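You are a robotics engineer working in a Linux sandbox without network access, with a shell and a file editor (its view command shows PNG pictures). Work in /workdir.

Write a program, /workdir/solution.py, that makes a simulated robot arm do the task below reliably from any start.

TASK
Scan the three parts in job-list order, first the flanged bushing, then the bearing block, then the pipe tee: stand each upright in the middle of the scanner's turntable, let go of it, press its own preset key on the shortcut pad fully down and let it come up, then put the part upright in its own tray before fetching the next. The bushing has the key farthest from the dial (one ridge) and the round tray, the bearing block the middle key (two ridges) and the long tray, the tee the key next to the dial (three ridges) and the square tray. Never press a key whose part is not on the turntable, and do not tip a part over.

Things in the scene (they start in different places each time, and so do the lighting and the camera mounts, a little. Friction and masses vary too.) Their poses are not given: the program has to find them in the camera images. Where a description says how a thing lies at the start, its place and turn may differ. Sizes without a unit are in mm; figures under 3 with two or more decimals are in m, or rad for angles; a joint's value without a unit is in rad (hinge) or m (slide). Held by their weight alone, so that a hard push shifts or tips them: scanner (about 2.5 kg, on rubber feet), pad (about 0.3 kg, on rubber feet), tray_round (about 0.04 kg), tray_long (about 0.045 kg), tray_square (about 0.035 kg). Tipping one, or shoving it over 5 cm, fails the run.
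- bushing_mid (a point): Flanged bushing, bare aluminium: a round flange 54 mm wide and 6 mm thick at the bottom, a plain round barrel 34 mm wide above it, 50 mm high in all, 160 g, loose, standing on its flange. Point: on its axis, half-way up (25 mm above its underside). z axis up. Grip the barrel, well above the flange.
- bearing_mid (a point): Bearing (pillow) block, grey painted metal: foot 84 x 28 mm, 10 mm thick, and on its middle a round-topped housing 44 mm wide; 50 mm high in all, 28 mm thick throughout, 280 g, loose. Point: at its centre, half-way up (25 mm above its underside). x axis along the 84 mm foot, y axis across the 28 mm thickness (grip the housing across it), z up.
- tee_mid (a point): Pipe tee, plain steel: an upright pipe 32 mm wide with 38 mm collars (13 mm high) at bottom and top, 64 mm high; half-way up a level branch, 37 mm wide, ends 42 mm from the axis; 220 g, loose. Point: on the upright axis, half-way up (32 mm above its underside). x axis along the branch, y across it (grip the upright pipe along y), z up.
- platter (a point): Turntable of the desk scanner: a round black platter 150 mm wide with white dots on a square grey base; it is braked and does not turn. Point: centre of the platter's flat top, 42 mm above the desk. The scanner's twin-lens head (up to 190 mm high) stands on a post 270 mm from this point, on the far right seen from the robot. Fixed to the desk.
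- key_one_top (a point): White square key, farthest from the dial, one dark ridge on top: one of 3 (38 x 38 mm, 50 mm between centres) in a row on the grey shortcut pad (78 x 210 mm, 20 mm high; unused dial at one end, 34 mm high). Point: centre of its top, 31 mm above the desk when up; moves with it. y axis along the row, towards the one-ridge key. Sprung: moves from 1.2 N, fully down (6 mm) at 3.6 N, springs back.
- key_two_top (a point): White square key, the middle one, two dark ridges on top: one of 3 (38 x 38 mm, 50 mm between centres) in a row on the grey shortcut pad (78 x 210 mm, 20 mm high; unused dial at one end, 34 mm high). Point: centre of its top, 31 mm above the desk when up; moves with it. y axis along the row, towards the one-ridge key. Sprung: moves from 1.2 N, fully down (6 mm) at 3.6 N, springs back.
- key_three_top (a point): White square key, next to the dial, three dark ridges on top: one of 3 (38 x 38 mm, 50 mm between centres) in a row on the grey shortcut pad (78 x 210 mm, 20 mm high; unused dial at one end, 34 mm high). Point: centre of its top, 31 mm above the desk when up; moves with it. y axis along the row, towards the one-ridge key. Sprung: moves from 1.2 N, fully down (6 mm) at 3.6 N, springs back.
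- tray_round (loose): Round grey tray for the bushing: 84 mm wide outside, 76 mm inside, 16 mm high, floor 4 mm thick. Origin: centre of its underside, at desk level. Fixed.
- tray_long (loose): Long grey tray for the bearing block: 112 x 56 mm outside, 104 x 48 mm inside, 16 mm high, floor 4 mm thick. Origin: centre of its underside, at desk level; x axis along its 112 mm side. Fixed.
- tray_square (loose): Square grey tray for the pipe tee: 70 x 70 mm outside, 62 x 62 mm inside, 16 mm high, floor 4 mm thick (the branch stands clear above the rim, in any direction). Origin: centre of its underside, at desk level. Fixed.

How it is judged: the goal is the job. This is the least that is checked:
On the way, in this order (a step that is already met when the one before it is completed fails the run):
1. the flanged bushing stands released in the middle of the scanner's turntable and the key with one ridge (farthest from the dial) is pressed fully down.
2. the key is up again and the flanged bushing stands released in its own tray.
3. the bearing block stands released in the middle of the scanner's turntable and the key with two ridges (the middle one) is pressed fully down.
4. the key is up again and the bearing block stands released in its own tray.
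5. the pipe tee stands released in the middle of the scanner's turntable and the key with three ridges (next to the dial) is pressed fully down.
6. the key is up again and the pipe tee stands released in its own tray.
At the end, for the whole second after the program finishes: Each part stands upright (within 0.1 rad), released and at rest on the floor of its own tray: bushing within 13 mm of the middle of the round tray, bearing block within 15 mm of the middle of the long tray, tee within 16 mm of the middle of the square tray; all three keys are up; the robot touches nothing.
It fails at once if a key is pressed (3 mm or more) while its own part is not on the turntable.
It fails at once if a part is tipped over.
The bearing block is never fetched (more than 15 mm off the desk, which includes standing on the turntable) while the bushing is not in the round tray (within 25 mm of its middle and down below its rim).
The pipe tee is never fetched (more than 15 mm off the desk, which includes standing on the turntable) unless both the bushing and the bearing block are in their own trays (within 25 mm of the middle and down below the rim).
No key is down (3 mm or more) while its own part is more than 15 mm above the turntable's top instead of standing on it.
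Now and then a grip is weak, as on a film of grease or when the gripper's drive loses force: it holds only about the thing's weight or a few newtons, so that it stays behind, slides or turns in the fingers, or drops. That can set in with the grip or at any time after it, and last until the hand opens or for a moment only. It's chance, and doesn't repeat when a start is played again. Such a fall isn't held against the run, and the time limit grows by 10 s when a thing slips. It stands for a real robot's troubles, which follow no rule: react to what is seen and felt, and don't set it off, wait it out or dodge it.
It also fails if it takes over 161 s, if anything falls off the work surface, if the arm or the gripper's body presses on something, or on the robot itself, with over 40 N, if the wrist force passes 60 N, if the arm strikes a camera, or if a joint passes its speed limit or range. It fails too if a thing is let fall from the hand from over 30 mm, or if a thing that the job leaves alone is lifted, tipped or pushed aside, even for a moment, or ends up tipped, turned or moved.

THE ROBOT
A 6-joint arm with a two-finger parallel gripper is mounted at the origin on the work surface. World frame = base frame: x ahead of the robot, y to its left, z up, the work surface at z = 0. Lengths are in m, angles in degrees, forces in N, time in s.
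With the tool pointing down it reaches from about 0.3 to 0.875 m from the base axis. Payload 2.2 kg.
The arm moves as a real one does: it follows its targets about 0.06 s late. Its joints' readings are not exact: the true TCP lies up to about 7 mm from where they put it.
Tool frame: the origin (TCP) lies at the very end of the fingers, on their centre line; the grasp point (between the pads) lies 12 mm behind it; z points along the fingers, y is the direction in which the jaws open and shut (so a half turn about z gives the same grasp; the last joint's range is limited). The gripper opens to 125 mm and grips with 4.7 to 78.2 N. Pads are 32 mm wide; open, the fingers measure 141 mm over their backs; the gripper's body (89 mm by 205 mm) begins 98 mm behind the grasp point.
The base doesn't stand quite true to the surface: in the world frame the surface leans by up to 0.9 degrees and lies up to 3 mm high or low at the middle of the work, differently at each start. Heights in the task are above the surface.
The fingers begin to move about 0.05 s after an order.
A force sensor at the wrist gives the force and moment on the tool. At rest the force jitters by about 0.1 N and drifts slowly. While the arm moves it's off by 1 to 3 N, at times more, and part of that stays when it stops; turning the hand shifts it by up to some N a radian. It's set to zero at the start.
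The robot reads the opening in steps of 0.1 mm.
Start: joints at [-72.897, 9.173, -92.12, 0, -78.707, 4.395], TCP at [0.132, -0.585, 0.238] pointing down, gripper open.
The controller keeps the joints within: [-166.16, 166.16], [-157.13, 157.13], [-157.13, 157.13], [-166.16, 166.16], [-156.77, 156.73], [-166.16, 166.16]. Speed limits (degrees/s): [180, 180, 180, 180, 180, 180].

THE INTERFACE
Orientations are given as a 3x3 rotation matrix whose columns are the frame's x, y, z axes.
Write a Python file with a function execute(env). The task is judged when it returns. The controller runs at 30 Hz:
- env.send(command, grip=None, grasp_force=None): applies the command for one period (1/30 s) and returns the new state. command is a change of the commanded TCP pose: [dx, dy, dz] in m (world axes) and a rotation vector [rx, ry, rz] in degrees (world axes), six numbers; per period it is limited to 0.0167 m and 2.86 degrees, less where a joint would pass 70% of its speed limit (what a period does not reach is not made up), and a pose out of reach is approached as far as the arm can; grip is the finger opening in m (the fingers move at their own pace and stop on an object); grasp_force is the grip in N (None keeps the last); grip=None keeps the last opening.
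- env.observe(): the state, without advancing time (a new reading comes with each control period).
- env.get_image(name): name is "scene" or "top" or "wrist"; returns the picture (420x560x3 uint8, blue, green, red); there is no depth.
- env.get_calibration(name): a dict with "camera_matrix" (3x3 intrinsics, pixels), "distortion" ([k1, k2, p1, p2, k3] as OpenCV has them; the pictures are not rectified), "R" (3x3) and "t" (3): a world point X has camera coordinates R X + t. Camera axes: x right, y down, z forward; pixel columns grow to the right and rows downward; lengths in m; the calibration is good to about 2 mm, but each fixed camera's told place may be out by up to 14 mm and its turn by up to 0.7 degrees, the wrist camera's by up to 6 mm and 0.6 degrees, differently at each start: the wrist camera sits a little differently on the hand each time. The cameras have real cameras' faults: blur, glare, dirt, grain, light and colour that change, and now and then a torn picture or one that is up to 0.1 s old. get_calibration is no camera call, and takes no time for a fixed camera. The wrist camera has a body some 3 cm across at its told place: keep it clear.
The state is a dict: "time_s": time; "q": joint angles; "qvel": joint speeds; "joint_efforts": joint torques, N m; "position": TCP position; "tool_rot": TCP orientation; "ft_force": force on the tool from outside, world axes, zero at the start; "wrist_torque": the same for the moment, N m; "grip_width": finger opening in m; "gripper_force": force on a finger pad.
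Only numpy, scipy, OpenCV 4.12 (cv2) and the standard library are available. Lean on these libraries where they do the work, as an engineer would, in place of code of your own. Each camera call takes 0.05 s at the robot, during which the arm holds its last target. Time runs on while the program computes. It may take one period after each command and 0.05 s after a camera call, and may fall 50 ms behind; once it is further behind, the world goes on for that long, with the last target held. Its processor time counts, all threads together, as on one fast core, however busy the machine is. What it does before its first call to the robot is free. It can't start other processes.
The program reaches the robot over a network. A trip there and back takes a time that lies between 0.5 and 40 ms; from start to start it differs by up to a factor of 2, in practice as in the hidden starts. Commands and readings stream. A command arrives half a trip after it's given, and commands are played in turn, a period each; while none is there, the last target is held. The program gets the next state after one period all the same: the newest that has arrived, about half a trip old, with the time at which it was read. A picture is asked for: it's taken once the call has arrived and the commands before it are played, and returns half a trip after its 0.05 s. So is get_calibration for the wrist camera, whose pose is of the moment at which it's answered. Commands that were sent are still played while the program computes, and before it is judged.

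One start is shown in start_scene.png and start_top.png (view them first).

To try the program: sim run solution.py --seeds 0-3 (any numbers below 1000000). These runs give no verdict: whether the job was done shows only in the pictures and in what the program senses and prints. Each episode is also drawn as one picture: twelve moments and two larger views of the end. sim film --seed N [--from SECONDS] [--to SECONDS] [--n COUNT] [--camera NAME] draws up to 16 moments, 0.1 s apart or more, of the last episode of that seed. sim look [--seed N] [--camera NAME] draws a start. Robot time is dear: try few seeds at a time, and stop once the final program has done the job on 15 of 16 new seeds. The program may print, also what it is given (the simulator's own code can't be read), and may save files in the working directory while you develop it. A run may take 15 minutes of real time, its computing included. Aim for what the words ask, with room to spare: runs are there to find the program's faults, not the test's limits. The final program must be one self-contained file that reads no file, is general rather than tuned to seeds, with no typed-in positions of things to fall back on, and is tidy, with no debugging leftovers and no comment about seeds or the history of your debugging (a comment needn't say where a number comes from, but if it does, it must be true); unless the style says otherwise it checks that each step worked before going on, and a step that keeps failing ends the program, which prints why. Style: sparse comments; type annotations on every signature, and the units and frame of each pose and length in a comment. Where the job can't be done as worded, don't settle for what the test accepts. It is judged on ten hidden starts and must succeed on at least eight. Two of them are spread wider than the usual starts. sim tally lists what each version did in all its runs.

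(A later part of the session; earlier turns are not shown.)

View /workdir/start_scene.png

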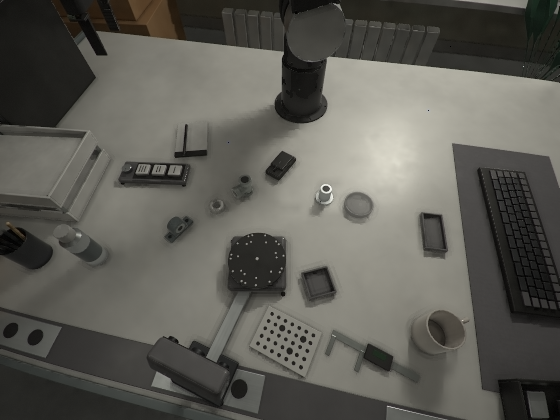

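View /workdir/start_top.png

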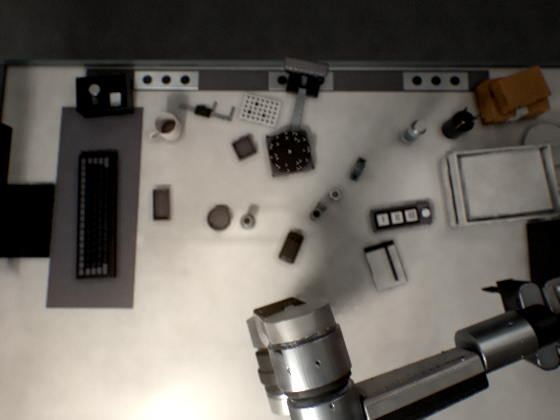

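```bash
cd /workdir && wc -l solution.py && awk 'length>110{print FILENAME": "FNR": "length}' solution.py; python3 - <<'E'
import ast
t=ast.parse(open('solution.py').read())
for n in ast.walk(t):
    if isinstance(n,ast.FunctionDef):
        if n.returns is None: print('noret',n.name)
        for a in n.args.args+n.args.kwonlyargs:
            if a.annotation is None and a.arg not in('self','cls'): print('noann',n.name,a.arg)
    if isinstance(n,ast.Lambda): print('lambda',n.lineno)
E
python3 -m pyflakes solution.py 2>&1 | head; sed -n 1,560p solution.py
```

```bash
cd /workdir && sed -n 560,1100p solution.py
```

```text
1089 solution.py
lambda 504
lambda 513
lambda 522
lambda 284
lambda 468
lambda 820
lambda 852
lambda 1022
lambda 1075
lambda 879
lambda 924
lambda 946
lambda 1002
lambda 1006
"""Scan three parts on a turntable and put each into its own tray.

Units and frames: lengths are in m, angles in rad, forces in N and times in s, in the world
(robot base) frame, unless a comment says otherwise. A pose is [x, y, z, yaw]: the centre of an
upright thing's underside and the heading of its x axis. The hand points down; its yaw is the
heading of the tool's x axis and its pitch a lean about the jaws' axis. Pixels are (column, row).
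"""
from __future__ import annotations

import itertools
from typing import Any, Callable, NamedTuple, Sequence

import cv2
import numpy as np
from scipy import ndimage, optimize, signal, spatial
from scipy.spatial.transform import Rotation

Array = np.ndarray
State = dict[str, Any]

UP = np.array([0.0, 0.0, 1.0])
PLATTER_TOP = 0.042  # m above the desk
KEY_TOP = 0.031  # m above the desk
TRAY_FLOOR = 0.004  # m above the desk
GRIP_FORCE = 50.0  # N
JAW_ROOM = 0.02  # m that the fingers open beyond a part's width
LOOK_OPENING = 0.09  # m, lets the camera see a whole part between the fingers
TRAVEL_Z = 0.13  # m, world: the empty fingers clear a part that stands on the turntable
HAND_BODY = np.array([0.045, 0.103])  # m, half sizes along the tool's x and y
WRIST_RANGE = 2.5  # rad that the hand's yaw may differ from the arm's direction
ANY_YAW = np.pi / 2  # rad of play that allows every grasp direction
DESK_AREA = np.array([(0.16, -0.64), (0.84, 0.64)])  # m, world: corners of what is searched
SEARCH_Z = 0.22  # m, world: the fingers clear the scanner's head
SURVEY_Z = 0.28  # m, world
# TCP x, y (m, world) and yaw (rad) of pictures that together cover the reachable desk
SURVEY = [(0.43, -0.38, -0.45), (0.60, -0.26, -0.2), (0.44, -0.08, 0.0),
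          (0.60, 0.06, 0.0), (0.41, 0.25, 0.2), (0.58, 0.34, 0.45)]
# TCP offset from the platter's centre (m, world axes) and yaw (rad) of the calibration pictures
PLATTER_VIEWS = [(-0.03, 0.04, 0.18, 1.2), (-0.04, -0.04, 0.18, -0.9), (-0.018, 0.0, 0.07, -0.2)]
# TCP offsets (m, axes of the hand's yaw) that bring a part out from behind dirt on the lens
SIDE_STEPS = [(-0.06, 0.03, 0.0), (-0.06, -0.04, 0.0)]
MIN_SCORE, FAIR_SCORE, SURE_SCORE = 0.2, 0.25, 0.31
TRIES = 5


class StepFailed(Exception):
    """A step that cannot be completed."""


def turn(yaw: float) -> Array:
    """Rotation by yaw (rad) about world z."""
    c, s = np.cos(yaw), np.sin(yaw)
    return np.array([[c, -s, 0.0], [s, c, 0.0], [0.0, 0.0, 1.0]])


def lean(pitch: float) -> Array:
    """Rotation by pitch (rad) about y."""
    return Rotation.from_rotvec([0, pitch, 0]).as_matrix()


def wrap(angle: float, period: float = 2 * np.pi) -> float:
    """The equivalent angle (rad) nearest to zero."""
    return (angle + period / 2) % period - period / 2


def headings(period: float, stride: float) -> Array:
    """Yaws (rad) from zero that cover the period."""
    return np.arange(max(round(period / stride), 1)) * stride


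def placed(points: Array, pose: Array) -> Array:
    """Points (m) taken from the frame of a pose to the world frame."""
    return points @ turn(pose[3]).T + pose[:3]


class Plane(NamedTuple):
    centre: Array  # m, world
    slope: Array  # dz/dx and dz/dy, world

    def under(self, points: Array) -> Array:
        """The plane's points (m, world) at the x and y of the given ones."""
        z = self.centre[2] + (points[..., :2] - self.centre[:2]) @ self.slope
        return np.concatenate([points[..., :2], z[..., None]], axis=-1)

    def raised(self, height: float) -> Plane:
        """The parallel plane that lies `height` (m) higher."""
        return Plane(self.centre + height * UP, self.slope)


# ---------------------------------------------------------------- shapes of the things

DARK, EITHER, LIGHT, SAME = 1, 0, -1, 2
HOLE = 2.0  # the weight of a hole's outline


class Shape(NamedTuple):
    corners: Array  # m, the thing's frame; the shape is their convex hull
    tone: int = EITHER  # compared with what surrounds it
    weight: float = 1.0
    facing: Array | None = None  # unit normal, the thing's frame, if it is seen from one side only


class Model(NamedTuple):
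    shapes: list[Shape]  # later ones hide earlier ones
    marks: list[Shape]  # flat and at one height: what the coarse search looks for
    period: float  # rad of yaw after which it looks the same, 0 if round
    pointer: Sequence[Shape] = ()  # shows the yaw where the marks are round
    leads: int = 6  # how many places from the coarse search are fitted

    @property
    def radius(self) -> float:
        """How far (m) it reaches from its origin."""
        return max(np.abs(shape.corners[:, :2]).max() for shape in self.shapes)


def box(length: float, width: float, low: float, high: float, x: float = 0, y: float = 0) -> Array:
    """Corners (m) of a box given in mm, in the thing's frame."""
    sides = (x - length / 2, x + length / 2), (y - width / 2, y + width / 2), {low, high}
    return np.array(list(itertools.product(*sides))) / 1000


def drum(width: float, low: float, high: float, x: float = 0, y: float = 0) -> Array:
    """Rim points (m) of an upright cylinder given in mm, in the thing's frame."""
    return np.array([(x + width / 2 * np.cos(a), y + width / 2 * np.sin(a), z)
                     for a in np.arange(24) * np.pi / 12 for z in {low, high}]) / 1000


def tray(body: Callable[..., Array], size: Sequence[float], period: float) -> Model:
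    """A tray of the given outer size (mm) with 4 mm walls; period in rad."""
    def ring(wider: float, low: float, high: float) -> Array:  # mm
        return body(*np.add(size, wider), low, high)

    # The walls' inner faces show as a dark line between the lighter rim and floor.
    shapes = [Shape(ring(3, 0, 16), DARK), Shape(ring(-9, 16, 16), DARK), Shape(ring(-18, 6, 6), LIGHT),
              Shape(ring(-40, 4, 4), SAME, 0.7), Shape(ring(-51, 4, 4), SAME, 0.7)]
    return Model(shapes, [Shape(ring(2, 11, 11), DARK), Shape(ring(-18, 11, 11), LIGHT)], period)


# Sizes are those of the visible outlines. The pad's origin lies under its middle key.
BUSHING_BORE = Shape(drum(21, 50, 50), DARK, HOLE)
TEE_BORE = Shape(drum(24.5, 64, 64), DARK, HOLE)
TEE_BRANCH = [Shape(drum(*size, 0, 32)[:, [2, 0, 1]]) for size in ((32, 14, 30), (36, 30, 41))]
TEE_GLINTS = [Shape(box(20, 1, z, z, 31, y), EITHER, 0.5)
              for y, z in ((-12, 44), (-6, 48), (0, 49), (6, 48), (12, 44))]
BOLT_HOLES = [Shape(drum(10, 11, 11, x), DARK, HOLE) for x in (-32, 32)]
HOUSING = Shape(np.r_[box(42, 28, 10, 28), drum(44, -14, 14, 0, 28)[:, [0, 2, 1]]])
SHAFT_BORES = [Shape(drum(width, 14 * side, 14 * side, 0, 28)[:, [0, 2, 1]], tone, HOLE,
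                     facing=np.array([0, side, 0]))
               for side in (-1, 1) for width, tone in ((25, LIGHT), (11, DARK))]
NUT_HOLE = Shape(drum(22, 15, 15), DARK, HOLE)
KEYS = [Shape(box(38, 38, 31, 31, 0, y), LIGHT) for y in (50, 0, -50)]
RIDGES = [Shape(box(24, 4, 32, 32, 0, y), DARK, 0.5) for y in (50, 4, -4, -42, -50, -58)]
MODELS = {
    "pad": Model([Shape(box(78, 210, 0, 20, 0, -20), DARK), Shape(drum(30, 34, 34, 0, -100), LIGHT),
                  *KEYS, *RIDGES], KEYS, 2 * np.pi, leads=4),
    "long tray": tray(box, (112, 56), np.pi),
    "round tray": tray(drum, (84,), 0),
    "square tray": tray(box, (70, 70), np.pi / 2),
    "tee": Model([Shape(drum(36.5, 0, 13)), Shape(drum(32, 13, 51), EITHER, 0.3), *TEE_BRANCH,
                  Shape(drum(36.5, 51, 64)), TEE_BORE], [TEE_BORE], 2 * np.pi,
                 [*TEE_BRANCH, *TEE_GLINTS, Shape(drum(42, 46, 64), weight=0)]),
    "bushing": Model([Shape(drum(52, 0, 6)), Shape(drum(32.5, 6, 50)), BUSHING_BORE],
                     [BUSHING_BORE], 0),
    "bearing": Model([Shape(box(82.5, 28, 0, 10)), *BOLT_HOLES, HOUSING, *SHAFT_BORES],
                     [Shape(box(84, 28, 11, 11), DARK), *BOLT_HOLES], np.pi, leads=16),
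    # Not part of the job: known so that it is neither touched nor taken for the bushing.
    "nut": Model([Shape(drum(41, 0, 15)), NUT_HOLE], [NUT_HOLE], 0),
}


def outline(flat: Array, corners: Array, spacing: float) -> tuple[Array, Array, Array]:
    """Evenly spaced points on the outline of corners whose 2D images are `flat`.

    Returns the points (as the corners), their outward 2D normals and the outline's half-planes;
    these and the spacing are in the unit of `flat`.
    """
    order = cv2.convexHull(flat.astype(np.float32), returnPoints=False).ravel()
    after = np.roll(order, -1)
    sides = flat[after] - flat[order]
    lengths = np.linalg.norm(sides, axis=1)
    normals = sides[:, ::-1] * [1, -1] / lengths[:, None]
    ends = np.cumsum(lengths)
    along = np.arange(spacing / 2, ends[-1], spacing)
    side = np.searchsorted(ends, along)
    rest = ((ends[side] - along) / lengths[side])[:, None]
    points = corners[order[side]] * rest + corners[after[side]] * (1 - rest)
    return points, normals[side], np.c_[normals, (normals * flat[order]).sum(1)]


# ---------------------------------------------------------------- the wrist camera

class Camera:
    def __init__(self, calibration: dict[str, Array], state: State) -> None:
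        self.matrix = np.asarray(calibration["camera_matrix"])  # pixels
        self.distortion = np.asarray(calibration["distortion"])
        to_tool, to_world = state["tool_rot"].T, np.asarray(calibration["R"]).T
        self.rot = to_tool @ to_world  # tool frame
        self.pos = to_tool @ (-to_world @ calibration["t"] - state["position"])  # m, tool frame


class View:
    """A wrist picture and the hand's pose when it was taken."""

    def __init__(self, camera: Camera, frames: list[Array], state: State) -> None:
        self.camera = camera
        self.tcp, self.tool, self.opening = state["position"], state["tool_rot"], state["grip_width"]
        grey = np.sort([cv2.cvtColor(frame, cv2.COLOR_BGR2GRAY) for frame in frames], axis=0)
        log = np.log(cv2.medianBlur(grey[len(frames) // 2], 3) + np.float32(8))
        black, desk = np.percentile(log[::4, ::4], (8, 60))
        self.log = log * float(np.clip(1.2 / (desk - black + 1e-3), 1, 2.5))  # makes up for glare
        self.edges = soft_gradient(cv2.GaussianBlur(self.log, (0, 0), 0.8), 0.04)

    def eye(self) -> tuple[Array, Array]:
        """The camera's orientation and position (m), world frame."""
        return self.tool @ self.camera.rot, self.tcp + self.tool @ self.camera.pos

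    def project(self, points: Array) -> Array:
        """Pixels of world points (m)."""
        rot, eye = self.eye()
        local = (points - eye) @ rot
        flat = local[..., :2] / np.maximum(local[..., 2:], 0.01)
        r2 = np.minimum(flat[..., :1] ** 2 + flat[..., 1:] ** 2, 2)
        k, matrix = self.camera.distortion, self.camera.matrix
        return flat * (1 + r2 * (k[0] + r2 * k[1])) * matrix.diagonal()[:2] + matrix[:2, 2]

    def unproject(self, pixels: Array, z: float) -> Array:
        """World points (m) at height z (m, world) that are seen at the pixels."""
        rot, eye = self.eye()
        flat = cv2.undistortPoints(pixels[:, None], self.camera.matrix, self.camera.distortion)
        rays = np.c_[flat[:, 0], np.ones(len(flat))] @ rot.T
        return eye + rays * (z - eye[2]) / rays[:, 2:]

    def clear(self) -> Array:
        """1 at the pixels that the hand does not hide, else 0."""
        half = self.opening * 500  # mm; the boxes are in the tool frame
        solids = [box(80, 230, -125, -110, -19)]
        solids += [np.r_[box(36, 13, 2, 2, 0, s * (half + 4)), box(40, 30, -110, -110, 0, s * (half + 12))]
                   for s in (-1, 1)]
        mask = np.zeros(self.log.shape, np.float32)
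        mask[3:-3, 3:-3] = 1
        for corners in solids:
            pixels = self.project(corners @ self.tool.T + self.tcp).astype(np.int32)
            cv2.fillConvexPoly(mask, cv2.convexHull(pixels), 0)
        return mask


def soft_gradient(image: Array, knee: float) -> Array:
    """Gradient vectors whose length levels off at 1 above `knee` (per pixel)."""
    dx, dy = (cv2.Sobel(image, cv2.CV_32F, *order, scale=1 / 8) for order in ((1, 0), (0, 1)))
    size = cv2.magnitude(dx, dy) + knee
    return cv2.merge([dx / size, dy / size])


def sample(image: Array, pixels: Array) -> Array:
    return cv2.remap(image, pixels.astype(np.float32), None, cv2.INTER_LINEAR)


def white_dots(view: View) -> tuple[Array, Array]:
    """Pixels and strengths of bright spots as large as the platter's dots."""
    sigma = 0.002 * view.camera.matrix[0, 0] / (view.eye()[1][2] - PLATTER_TOP)  # pixels
    smooth = cv2.GaussianBlur(view.log, (0, 0), 0.8 * sigma)
    xx, yy, xy = (cv2.Sobel(smooth, cv2.CV_32F, *order) / 4 for order in ((2, 0), (0, 2), (1, 1)))
    peak = -(xx + yy) / 2
    blob = (peak - np.hypot((xx - yy) / 2, xy)) * sigma ** 2 * view.clear()
    row, col = np.nonzero((blob == cv2.dilate(blob, np.ones((5, 5)))) & (blob > 0.04))
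    if len(row) == 0:
        return np.zeros((1, 2)), np.zeros(1)
    before = np.c_[peak[row, col - 1], peak[row - 1, col]]
    after = np.c_[peak[row, col + 1], peak[row + 1, col]]
    bend = np.minimum(before + after - 2 * peak[row, col, None], -1e-9)
    return np.c_[col, row] + np.clip((before - after) / (2 * bend), -1, 1), blob[row, col]


def rough_platter(views: list[View]) -> Array:
    """The clearest ring of dots (m, world) about a centre dot, which comes first."""
    rings = []
    for view in views:
        pixels, strengths = white_dots(view)
        points = view.unproject(pixels, PLATTER_TOP)
        gaps = spatial.distance.cdist(points, points)  # m
        ring = (gaps > 0.044) & (gaps < 0.072)
        merit = (ring - 2 * ((gaps > 0) & (gaps < 0.04))) @ strengths
        rings.append((merit.max(), np.vstack([points[merit.argmax()], points[ring[merit.argmax()]]])))
    dots = max(rings, key=lambda found: found[0])[1]
    if len(dots) < 14:
        raise StepFailed("the turntable was not found")
    return dots


def calibrate(camera: Camera, views: list[View], dots: Array) -> Plane:
    """Bundle-adjust the camera's mount on the dots (m, world); returns the platter's top."""
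    pattern = spatial.cKDTree(dots - dots[0])
    seen = []
    for view in views:
        pixels = white_dots(view)[0]
        points = view.unproject(pixels, PLATTER_TOP)
        shifts = (points[:, None] - dots).reshape(-1, 3)  # m; the true shift is the most frequent one
        shifts = np.vstack([np.zeros(3), shifts[np.linalg.norm(shifts, axis=1) < 0.025]])
        shift = shifts[(spatial.distance.cdist(shifts, shifts) < 0.0025).sum(axis=1).argmax()]
        miss, index = pattern.query(points - shift - dots[0])
        good = miss < 0.003
        if good.sum() >= 12:
            seen.append((view, index[good], pixels[good]))
    if len(seen) < 3:
        raise StepFailed("too few views of the turntable's dots to calibrate the wrist camera")
    rot, pos = camera.rot, camera.pos

    def misfit(x: Array) -> Array:
        # x: mount turn (rad) and shift (m), tool frame; platter height (m), slope; dot shifts (m)
        camera.rot = Rotation.from_rotvec(x[:3]).as_matrix() @ rot
        camera.pos = pos + [x[3], x[4], 0]
        moved = dots + np.c_[x[8:].reshape(-1, 2), x[5] + pattern.data[:, :2] @ x[6:8]]
        errors = [(view.project(moved[index]) - pixels).ravel() for view, index, pixels in seen]
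        return np.concatenate([*errors, x[:3] / 0.01, x[3:5] / 0.006, x[6:8] / 0.03])

    best = optimize.least_squares(misfit, np.zeros(8 + 2 * len(dots)), loss="soft_l1",
                                  x_scale=0.001, max_nfev=20).x
    if np.median(np.abs(misfit(best))) > 1.5:
        raise StepFailed("the wrist camera's calibration does not fit the pictures")
    return Plane(dots[0] + best[[8, 9, 5]], best[6:8])


# ---------------------------------------------------------------- finding things

class Mosaic:
    """The views' edges, averaged on level planes: only what lies in a plane stays sharp."""

    CELL = 0.002  # m

    def __init__(self, views: list[View], floor: Plane, area: Array = DESK_AREA) -> None:
        self.views, self.floor = views, floor
        self.area = area  # m, world: the lowest and the highest x and y
        self.masks = [cv2.erode(view.clear(), np.ones((7, 7))) for view in views]
        self.grid = np.dstack(np.meshgrid(*(np.arange(a, b, self.CELL) for a, b in zip(*self.area))))
        self.layers: dict[float, Array] = {}

    def layer(self, height: float) -> Array:
        """Mean edge vectors (world axes) at a height (m) above the floor."""
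        if height not in self.layers:
            points = self.floor.raised(height).under(self.grid)
            total, count = np.float32(0), np.float32(0.3)
            for view, mask in zip(self.views, self.masks):
                pixels = view.project(points)
                seen = sample(mask, pixels)[..., None]
                total = total + soft_gradient(sample(view.log, pixels), 0.08) * seen
                count = count + seen
            self.layers[height] = cv2.GaussianBlur(total / count, (0, 0), 0.7)
        return self.layers[height]

    def candidates(self, model: Model, taken: list[Array]) -> list[Array]:
        """The poses that best match the model's marks, outside the taken footprints (m, world)."""
        layer = cv2.split(self.layer(model.marks[0].corners[0, 2]))
        yaws = headings(0 if model.pointer else min(model.period, np.pi), np.pi / 20)
        reach = int(max(np.linalg.norm(m.corners[:, :2], axis=1).max() for m in model.marks) / self.CELL) + 2
        holes = [mark for mark in model.marks if mark.weight == HOLE]

        def response(marks: list[Shape], yaw: float) -> Array:  # yaw in rad
            kernel = np.zeros((2 * reach + 1, 2 * reach + 1, 2), np.float32)
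            for mark in marks:
                cells = (mark.corners @ turn(yaw).T)[:, :2] / self.CELL + reach
                points, normals, _ = outline(cells, cells, 0.25)
                np.add.at(kernel, tuple(np.rint(points).astype(int).T[::-1]), normals * mark.tone)
            return np.maximum(sum(cv2.filter2D(a, -1, b) for a, b in zip(layer, cv2.split(kernel))), 0)

        scores = [response(model.marks, yaw) * (response(holes, yaw) if holes else 1) for yaw in yaws]
        best = np.max(scores, axis=0)
        for corners in taken:
            cv2.fillConvexPoly(best, self.footprint(corners), 0)
        poses = []
        for _ in range(model.leads):
            col, row = cv2.minMaxLoc(best)[3]
            yaw = yaws[int(np.argmax([score[row, col] for score in scores]))]
            poses.append(np.r_[self.floor.under(self.grid[row, col]), yaw])
            cv2.circle(best, (col, row), min(reach, 18), 0, -1)
        return poses

    def unexplained(self, known: list[Array]) -> Array:
        """World x and y (m) of the edges that lie well outside the known footprints (m, world)."""
        busy = (np.linalg.norm(self.layer(0.015), axis=2) > 0.3).astype(np.uint8)
        for corners in known:
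            cv2.fillConvexPoly(busy, self.footprint(corners), 0)
            cv2.polylines(busy, [self.footprint(corners)], True, 0, 24)
        return self.grid[::2, ::2][busy[::2, ::2] > 0]

    def maybe_tall(self, points: Array) -> Array:
        """Those of the points (m, world x and y) above which no view looks through to bare desk."""
        above = np.array([self.floor.raised(height).under(points) for height in np.arange(6, 15, 2) / 100])
        tall = np.ones(len(points), bool)
        for view, mask in zip(self.views, self.masks):
            busy = (np.linalg.norm(cv2.blur(view.edges, (3, 3)), axis=2) > 0.3) * mask
            bare = mask * (1 - cv2.dilate(busy, np.ones((15, 15))))
            tall &= (sample(bare, view.project(above)) < 0.99).all(axis=0)
        return points[tall]

    def footprint(self, corners: Array) -> Array:
        """The polygon (cells) that corners (m, world) cover."""
        return cv2.convexHull(((corners[:, :2] - self.area[0]) / self.CELL).astype(np.int32))


class Match(NamedTuple):
    score: float  # 0: no edges where the model has them, 1: strong edges everywhere
    pose: Array


class Fitter:
    """Fits a model's pose to the edges in several views at once."""

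    def __init__(self, views: list[View]) -> None:
        self.views = [(view, view.clear()) for view in views]

    def scorer(self, shapes: Sequence[Shape], pose: Array, spacing: float = 2.5) -> Callable[[Array], Array]:
        """A function that scores rows of small changes (m, rad) of the pose; spacing in pixels."""
        terms = []
        for view, mask in self.views:
            if np.any(np.abs(view.project(pose[:3]) - view.camera.matrix[:2, 2]) > (310, 240)):
                continue
            rows = np.zeros((0, 9))  # world point, pixel, normal, tone, weight
            to_eye = (view.eye()[1] - pose[:3]) @ turn(pose[3])  # m, the thing's frame
            for shape in shapes:
                if shape.facing is not None and shape.facing @ to_eye < 0.25 * np.linalg.norm(to_eye):
                    continue
                corners = placed(shape.corners, pose)
                points, normals, planes = outline(view.project(corners), corners, spacing)
                shown = (rows[:, 3:5] @ planes[:, :2].T - planes[:, 2]).max(1) > 0
                traits = np.tile([shape.tone, shape.weight], (len(points), 1))
                rows = np.vstack([rows[shown], np.hstack([points, view.project(points), normals, traits])])
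            rows = rows[sample(mask, rows[None, :, 3:5])[0] > 0.99]
            if len(rows):
                moves = [*np.eye(3), np.cross(UP, rows[:, :3] - pose[:3])]
                slopes = [(view.project(rows[:, :3] + 1e-4 * m) - rows[:, 3:5]).ravel() / 1e-4 for m in moves]
                terms.append((view, rows, np.array(slopes)))

        def score(changes: Array) -> Array:
            total, weight = np.zeros(len(changes)), 30.0  # the head start discounts mere glimpses
            for view, rows, slopes in terms:
                edge = sample(view.edges, rows[:, 3:5] + (changes @ slopes).reshape(len(changes), -1, 2))
                across = edge[..., 0] * rows[:, 5] + edge[..., 1] * rows[:, 6]
                along = edge[..., 0] * rows[:, 6] - edge[..., 1] * rows[:, 5]
                fit = np.where(rows[:, 7] == EITHER, np.abs(across), across * rows[:, 7])
                fit = np.maximum(fit, 0) - 0.7 * np.abs(along)
                total += np.where(rows[:, 7] == SAME, 0.5 - 2 * np.hypot(across, along), fit) @ rows[:, 8]
                weight += rows[:, 8].sum()
            return total / weight

        return score

    def refine(self, model: Model, pose: Array) -> Match:
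        """Climb from a pose to the best one nearby."""
        turns = np.array([0, -1, 1]) / model.radius if model.period and not model.pointer else (0,)  # rad/m
        pattern = np.array(list(itertools.product((0, -1, 1), (0, -1, 1), (0,), turns)))
        for steps in ((0.003, 0.002, 0.002, 0.001), (0.001, 0.001, 0.0005, 0.0003)):  # m
            score, change = self.scorer(model.shapes, pose), np.zeros(4)
            for step in steps:
                values = score(change + pattern * step)
                change = change + pattern[values.argmax()] * step
            pose = pose + change
        return Match(float(values.max()), pose)

    def fit(self, model: Model, pose: Array) -> Match:
        """Fit a thing that stands within 14 mm of a pose, trying the yaws that its marks leave open."""
        shifts = np.arange(-7, 8) * 0.002  # m
        turns = np.arange(-4, 5) * 0.08 if model.period and not model.pointer else (0,)  # rad
        changes = np.array(list(itertools.product(shifts, shifts, (0,), turns)))
        pose = pose + changes[self.scorer(model.shapes, pose, 150 * model.radius)(changes).argmax()]
        if model.pointer:
            return self.refine(model, self.aim(model, self.refine(model, pose).pose))
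        starts = [pose + [0, 0, 0, yaw] for yaw in headings(model.period, np.pi)]
        return max((self.refine(model, start) for start in starts), key=lambda match: match.score)

    def aim(self, model: Model, pose: Array) -> Array:
        """The pose turned so that the model's pointer fits best."""
        stride, still = np.pi / 18, np.zeros((1, 4))  # rad; no change of pose
        yaws = headings(model.period, stride)
        scores = [self.scorer(model.pointer, np.r_[pose[:3], yaw])(still)[0] for yaw in yaws]
        fine = signal.resample(ndimage.gaussian_filter1d(scores, 0.8, mode="wrap"), 5 * len(yaws))
        return np.r_[pose[:3], fine.argmax() * stride / 5]

    def vet(self, model: Model, match: Match) -> Match:
        """Rescore a thing that has holes, so that it needs both these and its outline to do well."""
        if all(shape.weight != HOLE for shape in model.shapes):
            return match
        product = 1.0
        for holes in (True, False):
            shapes = [s if (s.weight == HOLE) == holes else s._replace(weight=0) for s in model.shapes]
            product *= max(self.scorer(shapes, match.pose)(np.zeros((1, 4)))[0], 0)
        return Match(float(np.sqrt(product)), match.pose)


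def distance_to(corners: Array, points: Array) -> float:
    """Least level distance (m) of points from the footprint of corners, negative inside it."""
    hull = cv2.convexHull(corners[:, :2].astype(np.float32))
    return min(-cv2.pointPolygonTest(hull, (float(p[0]), float(p[1])), True) for p in points)


def solid(name: str, pose: Array) -> Array:
    """All corners (m, world) of a thing at a pose."""
    return placed(np.vstack([shape.corners for shape in MODELS[name].shapes]), pose)


def turntable_solid(views: list[View], centre: Array) -> Array:
    """Corners (m, world) of the turntable whose square base stands on the desk at centre (m, world)."""
    fitter, shapes = Fitter(views), [Shape(box(150, 150, 5, 30), DARK), Shape(drum(150, 30, 42), weight=0)]
    poses = [np.r_[centre, yaw] for yaw in headings(np.pi / 2, np.pi / 36)]
    pose = max(poses, key=lambda pose: fitter.scorer(shapes, pose)(np.zeros((1, 4)))[0])
    return placed(np.vstack([shape.corners for shape in shapes]), pose)


def scanner_head(views: list[View], centre: Array) -> Array:
    """World x and y (m) under the scanner's head, which ends the rail from the turntable's centre."""
    fitter = Fitter(views)
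    shapes = [Shape(box(80, 120, 0, 8, 265), DARK, 0.5), Shape(box(150, 30, 0, 10, 165))]
    poses = [np.r_[centre, yaw] for yaw in np.arange(-2.0, 0.8, 0.02)]
    pose = max(poses, key=lambda pose: fitter.scorer(shapes, pose)(np.zeros((1, 4)))[0])
    head = itertools.product(range(230, 305, 5), range(-90, 95, 5), (0,))  # mm, x along the rail
    return placed(np.array(list(head)) / 1000, pose)[:, :2]


def search(mosaic: Mosaic, model: Model, taken: list[Array]) -> list[Match]:
    """Likely poses of a thing on the mosaic's floor, outside the taken footprints (m, world)."""
    fitter = Fitter(mosaic.views)
    matches = [fitter.vet(model, fitter.fit(model, start)) for start in mosaic.candidates(model, taken)]
    return sorted(matches, key=lambda match: -match.score)


def identify(options: dict[str, list[Match]]) -> dict[str, Match]:
    """The best joint choice of separate places for things that may be mistaken for each other."""
    def merit(choice: Sequence[Match]) -> float:
        clashes = spatial.distance.pdist([match.pose[:2] for match in choice]) < 0.038
        return sum(match.score for match in choice) - clashes.sum()

    return dict(zip(options, max(itertools.product(*(found[:4] for found in options.values())), key=merit)))


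# ---------------------------------------------------------------- the arm

RATE = 30  # Hz
POINT_DOWN = np.diag([1.0, -1.0, -1.0])


def azimuth(point: Array) -> float:
    """Direction (rad) from the robot's base to a point (m, world)."""
    return float(np.arctan2(point[1], point[0]))


class Arm:
    def __init__(self, env: Any) -> None:
        self.env = env
        self.state: State = env.observe()
        self.camera = Camera(env.get_calibration("wrist"), self.state)
        # What is commanded: TCP (m, world), yaw and pitch (rad), orientation (world), opening (m).
        self.target = self.position.copy()
        self.yaw, self.pitch = azimuth(self.state["tool_rot"][:, 0]), 0.0
        self.rot = turn(self.yaw) @ POINT_DOWN
        self.opening = 0.0
        self.pace = np.zeros(4)  # the last period's shift (m, world) and change of yaw (rad)

    @property
    def position(self) -> Array:
        """Measured TCP position (m, world)."""
        return self.state["position"]
```

```text
        return self.state["position"]

    @property
    def width(self) -> float:
        """Measured finger opening (m)."""
        return self.state["grip_width"]

    def step(self, shift: Array, spin: float = 0.0, tip: float = 0.0) -> None:
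        """For one period, change the target by a shift (m, world), a yaw and a pitch (rad)."""
        self.target, self.yaw, self.pitch = self.target + shift, self.yaw + spin, self.pitch + tip
        self.pace = np.r_[shift, spin]
        before, self.rot = self.rot, turn(self.yaw) @ lean(self.pitch) @ POINT_DOWN
        change = Rotation.from_matrix(self.rot @ before.T).as_rotvec(degrees=True)
        self.state = self.env.send(np.r_[shift, change], grip=self.opening, grasp_force=GRIP_FORCE)

    def hold(self, periods: int) -> float:
        """Stand still; returns the mean upward force (N) on the tool."""
        total = 0.0
        for _ in range(periods):
            self.step(np.zeros(3))
            total += self.state["ft_force"][2]
        return total / periods

    def resync(self) -> None:
        """Take the resting pose as the commanded one, which removes any offset between the two."""
        positions = []
        for _ in range(12):  # about one period of the arm's sway
            self.hold(1)
            positions.append(self.position)
        self.target, self.rot = np.mean(positions, axis=0), self.state["tool_rot"]
        self.yaw += wrap(azimuth(self.rot[:, 0]) - self.yaw)

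    def move(self, goal: Array, yaw: float | None = None, pitch: float | None = None, speed: float = 0.24,
             limit: float = 20.0, stop: Callable[[], bool] | None = None) -> bool:
        """Move the TCP straight to goal (m, world), yaw and pitch (rad) at a mean speed (m/s).

        Returns False if `stop` or a change of force above `limit` (N) ended the move early.
        """
        shift = goal - self.target
        spin = 0.0 if yaw is None else yaw - self.yaw
        tip = 0.0 if pitch is None else pitch - self.pitch
        wrist = spin - azimuth(goal) + azimuth(self.target)  # rad that the last joint turns
        distance, angle = np.linalg.norm(shift), np.hypot(spin, 2 * tip)
        gentle = 2.0 * np.cbrt(max(distance, 0.05 * angle))  # s, limits the jerk that makes the arm sway
        duration = max(distance / speed, angle / 0.78, abs(wrist) / 0.95, gentle)  # s
        phase = np.linspace(0, 1, int(duration * RATE) + 2)
        rest = self.state["ft_force"]
        for share in np.diff(phase ** 3 * (10 - 15 * phase + 6 * phase ** 2)):
            self.step(shift * share, spin * share, tip * share)
            if np.linalg.norm(self.state["ft_force"] - rest) > limit or (stop and stop()):
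                return False
        return True

    def brake(self) -> None:
        """Come to rest within a few periods after a move that ended early."""
        pace = self.pace
        for share in (0.7, 0.4, 0.15):
            self.step(pace[:3] * share, pace[3] * share)

    def rise(self, z: float) -> None:
        """Go straight up to z (m, world), if below it."""
        if z > self.target[2]:
            self.move(np.r_[self.target[:2], z], limit=np.inf)

    def travel(self, goal: Array, yaw: float) -> None:
        """Take the empty hand to a goal (m, world) above the things and to a yaw (rad)."""
        self.rise(min(goal[2], TRAVEL_Z))
        if not self.move(goal, yaw, pitch=0.0):
            self.rise(self.target[2] + 0.03)
            raise StepFailed("the hand ran into something")

    def feel_down(self, lowest: float, force: float) -> float | None:
        """Sink until pushed back by `force` (N) more; returns that z (m, world), None at z `lowest`."""
        rest = self.hold(4)
        while self.position[2] > lowest and self.target[2] > lowest - 0.005:
            self.step(-UP * 0.015 / RATE)
            if self.state["ft_force"][2] - rest > force:
                return float(self.position[2])
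        return None

    def grip(self, opening: float) -> None:
        """Set the opening (m) and wait until the fingers have stopped."""
        self.opening = opening
        self.hold(5)
        for _ in range(RATE):
            before = self.width
            self.hold(2)
            if abs(self.width - before) < 0.0003:
                return

    def look(self, settle: int = 6) -> View:
        """The median of three pictures, which hides a torn one, after `settle` periods at rest."""
        self.hold(settle)
        frames = [self.env.get_image("wrist") for _ in range(2)]
        self.hold(1)
        view = View(self.camera, [*frames, self.env.get_image("wrist")], self.state)
        if np.linalg.norm(self.position - self.target) > 0.003:
            self.resync()
        return view


# ---------------------------------------------------------------- the job

class Part(NamedTuple):
    """A part and a way to grip it."""

    name: str
    tray: str
    key: float  # m, y of its key in the pad's frame
    width: float  # m, between the pads
    pinch: float  # m above its underside: the middle of what the pads touch
    play: float  # rad that the hand may be turned from `axis`
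    axis: float = 0.0  # rad, the hand's yaw from the part's x axis
    tips: float = 0.018  # m, fingertips above its underside: clear of flange, foot and tray rim


JOB = [Part("bushing", "round tray", 0.05, 0.034, 0.034, ANY_YAW),
       Part("bearing", "long tray", 0.0, 0.028, 0.034, 0.0),
       Part("tee", "square tray", -0.05, 0.038, 0.057, 0.1)]
# Where the hand lacks room: across the bearing's housing, and on the tee's collar above its branch.
OTHER_GRIPS = [JOB[1]._replace(width=0.044, pinch=0.025, axis=np.pi / 2),
               JOB[2]._replace(pinch=0.059, play=ANY_YAW, tips=0.054)]


class Seat(NamedTuple):
    """How a part sits in the hand, in level axes that turn with the hand's yaw."""

    base: Array  # m, the centre of its underside from the TCP
    slide: float  # m that it has slid down
    pitch: float  # rad that it has turned between the pads


class Choice(NamedTuple):
    cost: float
    yaw: float  # rad, the hand's


class Retry(Exception):
    """A mishap after which the hand is empty and the step can be tried again."""


class Job:
    def __init__(self, env: Any) -> None:
        self.arm = Arm(env)
        self.poses: dict[str, Array] = {}
        self.blocked: list[Part] = []  # grips for which the hand met something
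        views = self.survey()
        self.platter = self.measure_platter(views)
        self.desk = self.platter.raised(-PLATTER_TOP)
        self.turntable = turntable_solid(views, self.desk.centre)
        self.still_in = {part.name: views for part in JOB}  # views in which it stands as it does now
        mosaic = Mosaic(views, self.desk)
        for names in (["pad"], [part.tray for part in JOB], ["nut", *(part.name for part in JOB)]):
            self.locate(mosaic, names)
        self.clutter = mosaic.unexplained(self.solids())
        self.tall = np.vstack([mosaic.maybe_tall(self.clutter), scanner_head(views, self.desk.centre)])
        if self.arm.target[2] > TRAVEL_Z + 0.02:  # come down where nothing tall stands
            self.arm.travel(np.r_[self.platter.centre[:2], SEARCH_Z], 0.0)

    def survey(self) -> list[View]:
        views = []
        for x, y, yaw in SURVEY:
            self.arm.travel(np.array([x, y, SURVEY_Z]), yaw)
            views.append(self.arm.look())
        return views

    def measure_platter(self, views: list[View]) -> Plane:
        """Add views of the platter, calibrate the camera on it and feel the height of its top."""
        arm, dots = self.arm, rough_platter(views)
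        for *offset, yaw in PLATTER_VIEWS:
            arm.travel(dots[0] + offset, yaw)
            views.append(arm.look())
        seen = calibrate(arm.camera, views, dots)
        arm.resync()
        arm.travel(seen.centre + 0.014 * UP, arm.yaw)
        felt = arm.feel_down(seen.centre[2] - 0.014, 2.5)
        arm.rise(TRAVEL_Z)
        if felt is None:
            raise StepFailed("the turntable was not felt where it was seen")
        arm.camera.pos[2] += seen.centre[2] - felt
        return seen.raised(felt - seen.centre[2])

    def locate(self, mosaic: Mosaic, names: Sequence[str]) -> None:
        """Find the poses of a group of similar things, looking closer where there is doubt."""
        options = {name: search(mosaic, MODELS[name], self.solids()) for name in names}
        for name, rank in itertools.product(names, range(3)):
            best, found = identify(options)[name].score, options[name]
            contested = best < SURE_SCORE and found[max(rank, 1)].score > 0.72 * best
            if name != "nut" and (contested or best < MIN_SCORE):
                found[rank] = self.look_closer(mosaic.views, MODELS[name], found[rank].pose)
        for name, match in identify(options).items():
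            if match.score >= MIN_SCORE:
                self.poses[name] = match.pose
            elif name != "nut":
                raise StepFailed(f"the {name} was not found")

    def look_closer(self, views: list[View], model: Model, pose: Array) -> Match:
        """Refit a pose with one more picture, taken above it, which counts double."""
        reach = np.linalg.norm(pose[:2])  # m
        station = pose[:2] * np.clip(reach - 0.04, 0.33, 0.66) / reach  # m, world
        self.arm.rise(SEARCH_Z)
        self.arm.travel(np.r_[station, SEARCH_Z], azimuth(station) / 2)
        close = self.arm.look()
        fitter = Fitter([*views, close, close])
        return fitter.vet(model, fitter.fit(model, pose))

    def solids(self, without: str = "") -> list[Array]:
        """Corners (m, world) of the turntable and of each known thing but the named one."""
        things = [solid(name, pose) for name, pose in self.poses.items() if name != without]
        return [self.turntable, *things]

    def support(self, point: Array) -> Array:
        """The point (m, world) on the platter, a tray's floor or the desk below a point."""
        if np.linalg.norm(point[:2] - self.platter.centre[:2]) < 0.075:
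            return self.platter.under(point)
        return self.desk.raised(TRAY_FLOOR if self.in_tray(point) else 0.0).under(point)

    def in_tray(self, point: Array) -> bool:
        """Whether a point (m, world) lies over any tray."""
        return any(distance_to(solid(part.tray, self.poses[part.tray]), point[None]) < 0 for part in JOB)

    def crowding(self, point: Array, yaw: float) -> float:
        """How many tall points lie under or near the hand's body at a point (m, world) and yaw (rad)."""
        local = np.abs((self.tall - point[:2]) @ turn(yaw)[:2, :2])
        return float(np.clip((HAND_BODY + 0.025 - local).min(axis=1) / 0.025, 0, 1).sum())

    def choose_yaw(self, point: Array, axis: float, play: float, opening: float = 0.0,
                   obstacles: Sequence[Array] = ()) -> Choice:
        """The hand's yaw at a point (m, world), within `play` (rad) of a grasp axis (rad).

        It keeps the fingers, at an opening (m), from the obstacles (m, world) and the hand's body
        from clutter that may be tall.
        """
        fingers = box(32, 1000 * opening + 20, 0, 0)
        fingers = np.r_[fingers, fingers * [0, 1, 1]]
        notches, options = int(play / 0.09), []
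        for half_turns, off in itertools.product((-1, 0, 1), np.arange(-notches, notches + 1) * 0.09):
            yaw = wrap(axis, np.pi) + half_turns * np.pi + off
            if abs(yaw - azimuth(point)) > WRIST_RANGE:
                continue
            cost = 0.3 * abs(yaw - self.arm.yaw) + 0.15 * abs(yaw) + 0.7 * np.sqrt(self.crowding(point, yaw))
            cost += 2 * abs(off) if play < ANY_YAW else 0.0
            for corners in obstacles:
                gap = distance_to(corners, placed(fingers, np.r_[point[:3], yaw]))  # m
                cost += 6 * max(0.0, 1 - gap / 0.015) ** 2
            options.append(Choice(cost, yaw))
        return min(options)

    def approach(self, part: Part) -> Choice:
        """The best yaw for gripping a part where it stands."""
        pose = self.poses[part.name]
        lowest = pose[2] + part.tips - 0.008  # m, world: the fingers pass over anything lower
        obstacles = [body for body in self.solids(part.name) if body[:, 2].max() > lowest]
        return self.choose_yaw(pose, pose[3] + part.axis, part.play, part.width + JAW_ROOM, obstacles)

    def choose_grip(self, part: Part) -> Part:
        """The usual grip, unless the part is off the turntable and another has much more room."""
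        if self.poses[part.name][2] > self.platter.centre[2] - 0.01:
            return part
        grips = [part, *(other for other in OTHER_GRIPS if other.name == part.name)]
        return min(grips, key=lambda g: self.approach(g).cost + 2 * (g != part) + 5 * self.blocked.count(g))

    def inspect(self, name: str, point: Array, yaw: float) -> None:
        """Refine the pose of a tray or the pad, looking from above a point (m, world) at a yaw (rad)."""
        self.arm.opening = 0.0
        for offset in ((0, 0, 0), (0, 0.07, 0.04), (0, -0.07, 0.04)):  # m, axes of the hand's yaw
            self.arm.travel(np.r_[point[:2], TRAVEL_Z] + turn(yaw) @ offset, yaw)
            match = Fitter([self.arm.look()]).fit(MODELS[name], self.poses[name])
            if match.score >= MIN_SCORE:
                self.poses[name] = match.pose
                return
        raise StepFailed(f"the {name} is not where it was first seen")

    def inspect_tray(self, name: str) -> None:
        pose = self.poses[name]
        yaw = azimuth(pose) / 2
        self.inspect(name, pose[:3] + turn(yaw) @ (-0.05, 0.0, 0.0), yaw)

    def sight(self, part: Part) -> bool:
        """Update a part's pose from a picture taken above it; False if it is not standing there."""
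        arm, model, pose = self.arm, MODELS[part.name], self.poses[part.name]
        pose, above = np.r_[self.support(pose), pose[3]], arm.target
        # One picture is too little to read a pointer, so that yaw is kept or taken from several.
        plain = model._replace(pointer=(), period=0) if model.pointer else model
        sightings = []
        for offset in (None, *SIDE_STEPS):
            if offset is not None:
                arm.travel(above + turn(arm.yaw) @ offset, arm.yaw)
            view = arm.look()
            sightings.append((*Fitter([view]).fit(plain, pose), view))
            if sightings[-1][0] >= FAIR_SCORE:
                break
        score, pose, view = max(sightings, key=lambda sighting: sighting[0])
        if score < MIN_SCORE:
            return False
        if model.pointer and self.still_in[part.name]:
            pose = Fitter([*self.still_in[part.name], view, view]).aim(model, pose)
        self.poses[part.name] = pose
        return True

    def recover(self, part: Part) -> None:
        """Find a part again near where it was last known to be."""
        arm, last, views = self.arm, self.poses[part.name], []
        arm.opening = 0.0
        arm.rise(SEARCH_Z)
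        for offset in ((-0.04, 0.07, 0), (-0.04, -0.05, 0), (0.03, 0.05, 0)):  # m, axes of the hand's yaw
            arm.travel(np.r_[last[:2] + (turn(arm.yaw) @ offset)[:2], SEARCH_Z], arm.yaw)
            views.append(arm.look())
        others = [solid(name, pose) for name, pose in self.poses.items()
                  if name != part.name and not name.endswith("tray")]
        model, area = MODELS[part.name], last[:2] + [[-0.16], [0.16]]  # m, world
        # Its holes are dark on any ground, which its outline is not.
        model = model._replace(marks=[mark for mark in model.marks if mark.weight == HOLE])
        matches = [match for floor in (self.desk.raised(TRAY_FLOOR / 2), self.platter)
                   for match in search(Mosaic(views, floor, area), model, others)
                   if match.score >= FAIR_SCORE and abs(match.pose[2] - self.support(match.pose)[2]) < 0.01
                   and all(distance_to(body, match.pose[None]) > 0.008 for body in others)]
        if not matches:
            raise StepFailed(f"the {part.name} was lost, or does not stand upright")
        self.poses[part.name] = max(matches, key=lambda match: match.score).pose
        self.still_in[part.name] = views

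    def hover(self, part: Part) -> None:
        """Bring the open hand above a part, turned for the grasp, until two sightings agree."""
        for _ in range(3):
            pose = self.poses[part.name]
            yaw = self.approach(part).yaw
            self.arm.opening = LOOK_OPENING
            self.arm.travel(np.r_[pose[:2], TRAVEL_Z], yaw)
            if not self.sight(part):
                break
            change = self.poses[part.name] - pose
            twist = wrap(change[3], np.pi)  # rad
            if np.linalg.norm(change[:2]) < 0.007 and abs(twist) < 0.25:
                self.arm.opening = part.width + JAW_ROOM
                self.arm.travel(np.r_[pose[:2] + change[:2], TRAVEL_Z], yaw + twist)
                return
        self.recover(part)
        raise Retry("it was not where it was expected")

    def weak(self) -> bool:
        """Whether the pads press with much less than the commanded force."""
        return self.arm.state["gripper_force"] < 0.7 * GRIP_FORCE

    def lost(self, part: Part) -> bool:
        """Whether the fingers have closed further than the part allows."""
        return self.arm.width < part.width - 0.009

    def seat(self, part: Part, twist: float) -> Seat:
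        """See how a held part sits; twist is its yaw (rad) relative to the hand's."""
        view, pivot = self.arm.look(settle=3), part.pinch * UP
        fitter, grasped = Fitter([view]), np.r_[view.tcp - part.tips * UP, self.arm.yaw]
        shifts = np.array(list(itertools.product((-1, 0, 1), (-1, 0, 1), range(-40, 3, 2)))) / 1000  # m
        changes = np.c_[shifts @ turn(self.arm.yaw).T, np.zeros(len(shifts))]
        options = []
        for pitch in (0.0, *np.outer((-1, 1), np.arange(0.1, 0.51, 0.05)).ravel()):
            rot = lean(pitch) @ turn(twist)
            shapes = [shape._replace(corners=(shape.corners - pivot) @ rot.T + pivot)
                      for shape in MODELS[part.name].shapes]
            # A slip is believed only if it fits clearly better than none.
            scores = fitter.scorer(shapes, grasped)(changes) + shifts[:, 2] - 0.1 * np.sqrt(abs(pitch))
            shift = shifts[scores.argmax()]
            base = shift + pivot - rot @ pivot - part.tips * UP
            options.append((scores.max(), Seat(base, -shift[2], pitch)))
        return max(options, key=lambda option: option[0])[1]

    def release(self, part: Part) -> None:
        """Open the hand and raise it clear of the part."""
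        self.arm.grip(max(self.arm.width, part.width + JAW_ROOM))
        self.arm.rise(TRAVEL_Z)
        self.arm.opening = LOOK_OPENING
        self.arm.travel(self.arm.target, self.arm.yaw)

    def set_down(self, part: Part, spot: Array, twist: float) -> None:
        """Stand a held part on the spot (m, world) below and let go; twist (rad) as in `seat`."""
        arm, high = self.arm, self.arm.target[2]
        for attempt in range(3):
            seat = self.seat(part, twist)
            if self.lost(part):
                break
            goal = spot - lean(-seat.pitch) @ seat.base  # the hand leans so that the part is upright
            arm.move(np.r_[goal[:2], high], pitch=-seat.pitch)
            # The camera shows only roughly how far a part has slid; a tray's rim must not pass for that.
            unsure = seat.slide > 0.007 or (attempt > 0 and not self.in_tray(spot))
            ceiling = goal[2] + (0.024 if unsure else 0.008 + 0.001 * attempt)  # m, world: highest landing
            near = np.r_[goal[:2], min(ceiling, high)]
            if arm.move(near, speed=0.07, limit=6.0, stop=lambda: self.lost(part)):
                arm.feel_down(spot[2] + part.tips - 0.004, 3.0)
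            arm.rise(arm.position[2])
            if self.lost(part) or arm.position[2] < ceiling:
                break
            arm.rise(high)
        else:
            raise StepFailed(f"the {part.name} keeps landing on something above its place")
        self.release(part)

    def grasp(self, part: Part) -> None:
        """Close the fingers on a standing part."""
        self.hover(part)
        speed = 0.025 if self.crowding(self.arm.target, self.arm.yaw) > 1 else 0.08  # m/s
        if not self.arm.move(self.poses[part.name][:3] + part.tips * UP, speed=speed, limit=5.0):
            self.arm.rise(TRAVEL_Z)
            self.blocked.append(part)
            self.recover(part)
            raise Retry("the hand met something on the way down")
        self.arm.grip(part.width - 0.013)
        self.still_in[part.name] = []
        if abs(self.arm.width - part.width) > 0.004:
            self.release(part)
            self.recover(part)
            raise Retry("the fingers did not close on it squarely")

    def is_free(self, part: Part, point: Array) -> bool:
        """Whether a part can be stood below a point (m, world) and grasped there again."""
        if np.linalg.norm(point[:2] - self.platter.centre[:2]) < 0.05:
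            return True
        gaps = [distance_to(body, point[None]) for body in self.solids(part.name)]  # m
        return min(*gaps, *np.linalg.norm(self.clutter - point[:2], axis=1)) > 0.05

    def carry(self, part: Part, spot: Array, yaw: float, twist: float) -> Array:
        """Take a grasped part to above a spot (m, world), ending at a yaw; twist as in `seat` (rad).

        Returns the spot reached, which is the nearest free one on the way if the grip gives.
        """
        arm, start = self.arm, self.poses[part.name]
        path = np.linspace(np.r_[start[:2], arm.yaw], np.r_[spot[:2], yaw], 60)  # x, y, the hand's yaw
        tops = [body[:, 2].max() for body in self.solids(part.name) if distance_to(body, path) < 0.06]
        high = max(start[2], spot[2], *tops) + 0.025 + part.tips  # m, world
        for _ in range(2 * TRIES):
            if arm.target[2] < high - 0.003:
                arm.move(np.r_[arm.target[:2], high], speed=0.06, stop=self.weak)
            elif arm.move(np.r_[spot[:2], high], yaw, speed=0.13, limit=10.0, stop=self.weak):
                return spot
            elif not self.weak():  # it struck something
                high += 0.02
            if self.weak():
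                arm.brake()
            seat = self.seat(part, twist)
            if self.lost(part):
                return self.support(arm.position)
            if self.weak() or seat.slide > 0.011 or abs(seat.pitch) > 0.22:
                free = [path[0], *(point for point in path if self.is_free(part, point)), path[-1]]
                refuge = min(free, key=lambda point: np.linalg.norm(point[:2] - arm.target[:2]))
                if np.linalg.norm(refuge[:2] - arm.target[:2]) > 0.006:
                    arm.rise(high + seat.slide)
                    arm.move(np.r_[refuge[:2], arm.target[2]], refuge[2], speed=0.08, limit=10.0,
                             stop=lambda: self.lost(part))
                return self.support(arm.target)
        raise StepFailed(f"the {part.name} keeps striking something on its way")

    def transfer(self, part: Part, spot: Array, axis: float | None) -> None:
        """One try at standing a part on a spot (m, world), along an axis (rad) if one is given."""
        arm = self.arm
        self.grasp(part)
        twist = self.poses[part.name][3] - arm.yaw  # rad
        heading, play = (arm.yaw, ANY_YAW) if axis is None else (axis + part.axis, 0.0)  # rad
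        yaw = self.choose_yaw(spot, heading, play).yaw
        reached = self.carry(part, spot, yaw, twist)
        self.poses[part.name] = np.r_[reached, arm.yaw + twist]
        if self.lost(part):
            self.release(part)
            self.recover(part)
            for later in itertools.dropwhile(lambda p: p.name != part.name, JOB):
                gap = distance_to(solid(later.tray, self.poses[later.tray]), self.poses[part.name][None])  # m
                if 0 < gap < 0.045:  # the fall may have shifted this empty tray
                    self.inspect_tray(later.tray)
            raise Retry("it fell from the hand")
        self.set_down(part, reached, twist)
        if not self.sight(part):
            self.recover(part)
        if np.linalg.norm(reached - spot) > 0.009:
            raise Retry("the grip was weak or slipped, so it was put down")
        if np.linalg.norm(self.poses[part.name][:2] - spot[:2]) > (0.009 if self.in_tray(spot) else 0.007):
            raise Retry("it came to stand off the middle")

    def bring(self, part: Part, where: str) -> None:
        """Stand a part in the middle of the turntable or of a tray, trying again if need be."""
        for _ in range(TRIES):
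            spot, axis = self.platter.centre, None
            if where == part.tray:
                spot = self.support(self.poses[where])
                axis = self.poses[where][3] if where == "long tray" else None
            try:
                return self.transfer(self.choose_grip(part), spot, axis)
            except Retry as mishap:
                print(f"Taking the {part.name} to the {where}: {mishap}.")
        raise StepFailed(f"the {part.name} could not be brought to the {where}")

    def press(self, part: Part) -> None:
        """Press a part's key down to its stop and feel it come up again."""
        arm, offset = self.arm, np.array([0, part.key, 0])  # m, pad frame
        for _ in range(3):
            key = placed(offset, self.poses["pad"])
            yaw = self.choose_yaw(key, arm.yaw, ANY_YAW).yaw
            self.inspect("pad", key - 0.018 * turn(yaw)[:, 0], yaw)
            key = self.desk.raised(KEY_TOP).under(placed(offset, self.poses["pad"]))
            arm.move(key + 0.008 * UP, limit=6.0)
            top = arm.feel_down(key[2] - 0.01, 1.0)
            bottom = None if top is None else arm.feel_down(key[2] - 0.016, 5.0)
            worked = bottom is not None and top - bottom > 0.003
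            if worked:
                arm.hold(8)
                arm.rise(bottom + 0.004)
                arm.hold(3)
                spring = arm.hold(4)  # N
                arm.rise(bottom + 0.012)
                arm.hold(3)
                worked = spring - arm.hold(4) > 0.5
            arm.rise(TRAVEL_Z)
            if worked:
                return
            print(f"The {part.name}'s key was not felt to go down and come up.")
        raise StepFailed(f"the {part.name}'s key could not be pressed")

    def run(self) -> None:
        for part in sorted(JOB, key=lambda part: -self.poses[part.tray][0]):
            self.inspect_tray(part.tray)
        for part in JOB:
            self.bring(part, "turntable")
            self.press(part)
            self.bring(part, part.tray)


def execute(env: Any) -> None:
    cv2.setNumThreads(1)
    try:
        Job(env).run()
        print("All three parts are scanned and in their trays.")
    except StepFailed as failure:
        print(f"Stopped: {failure}.")
```

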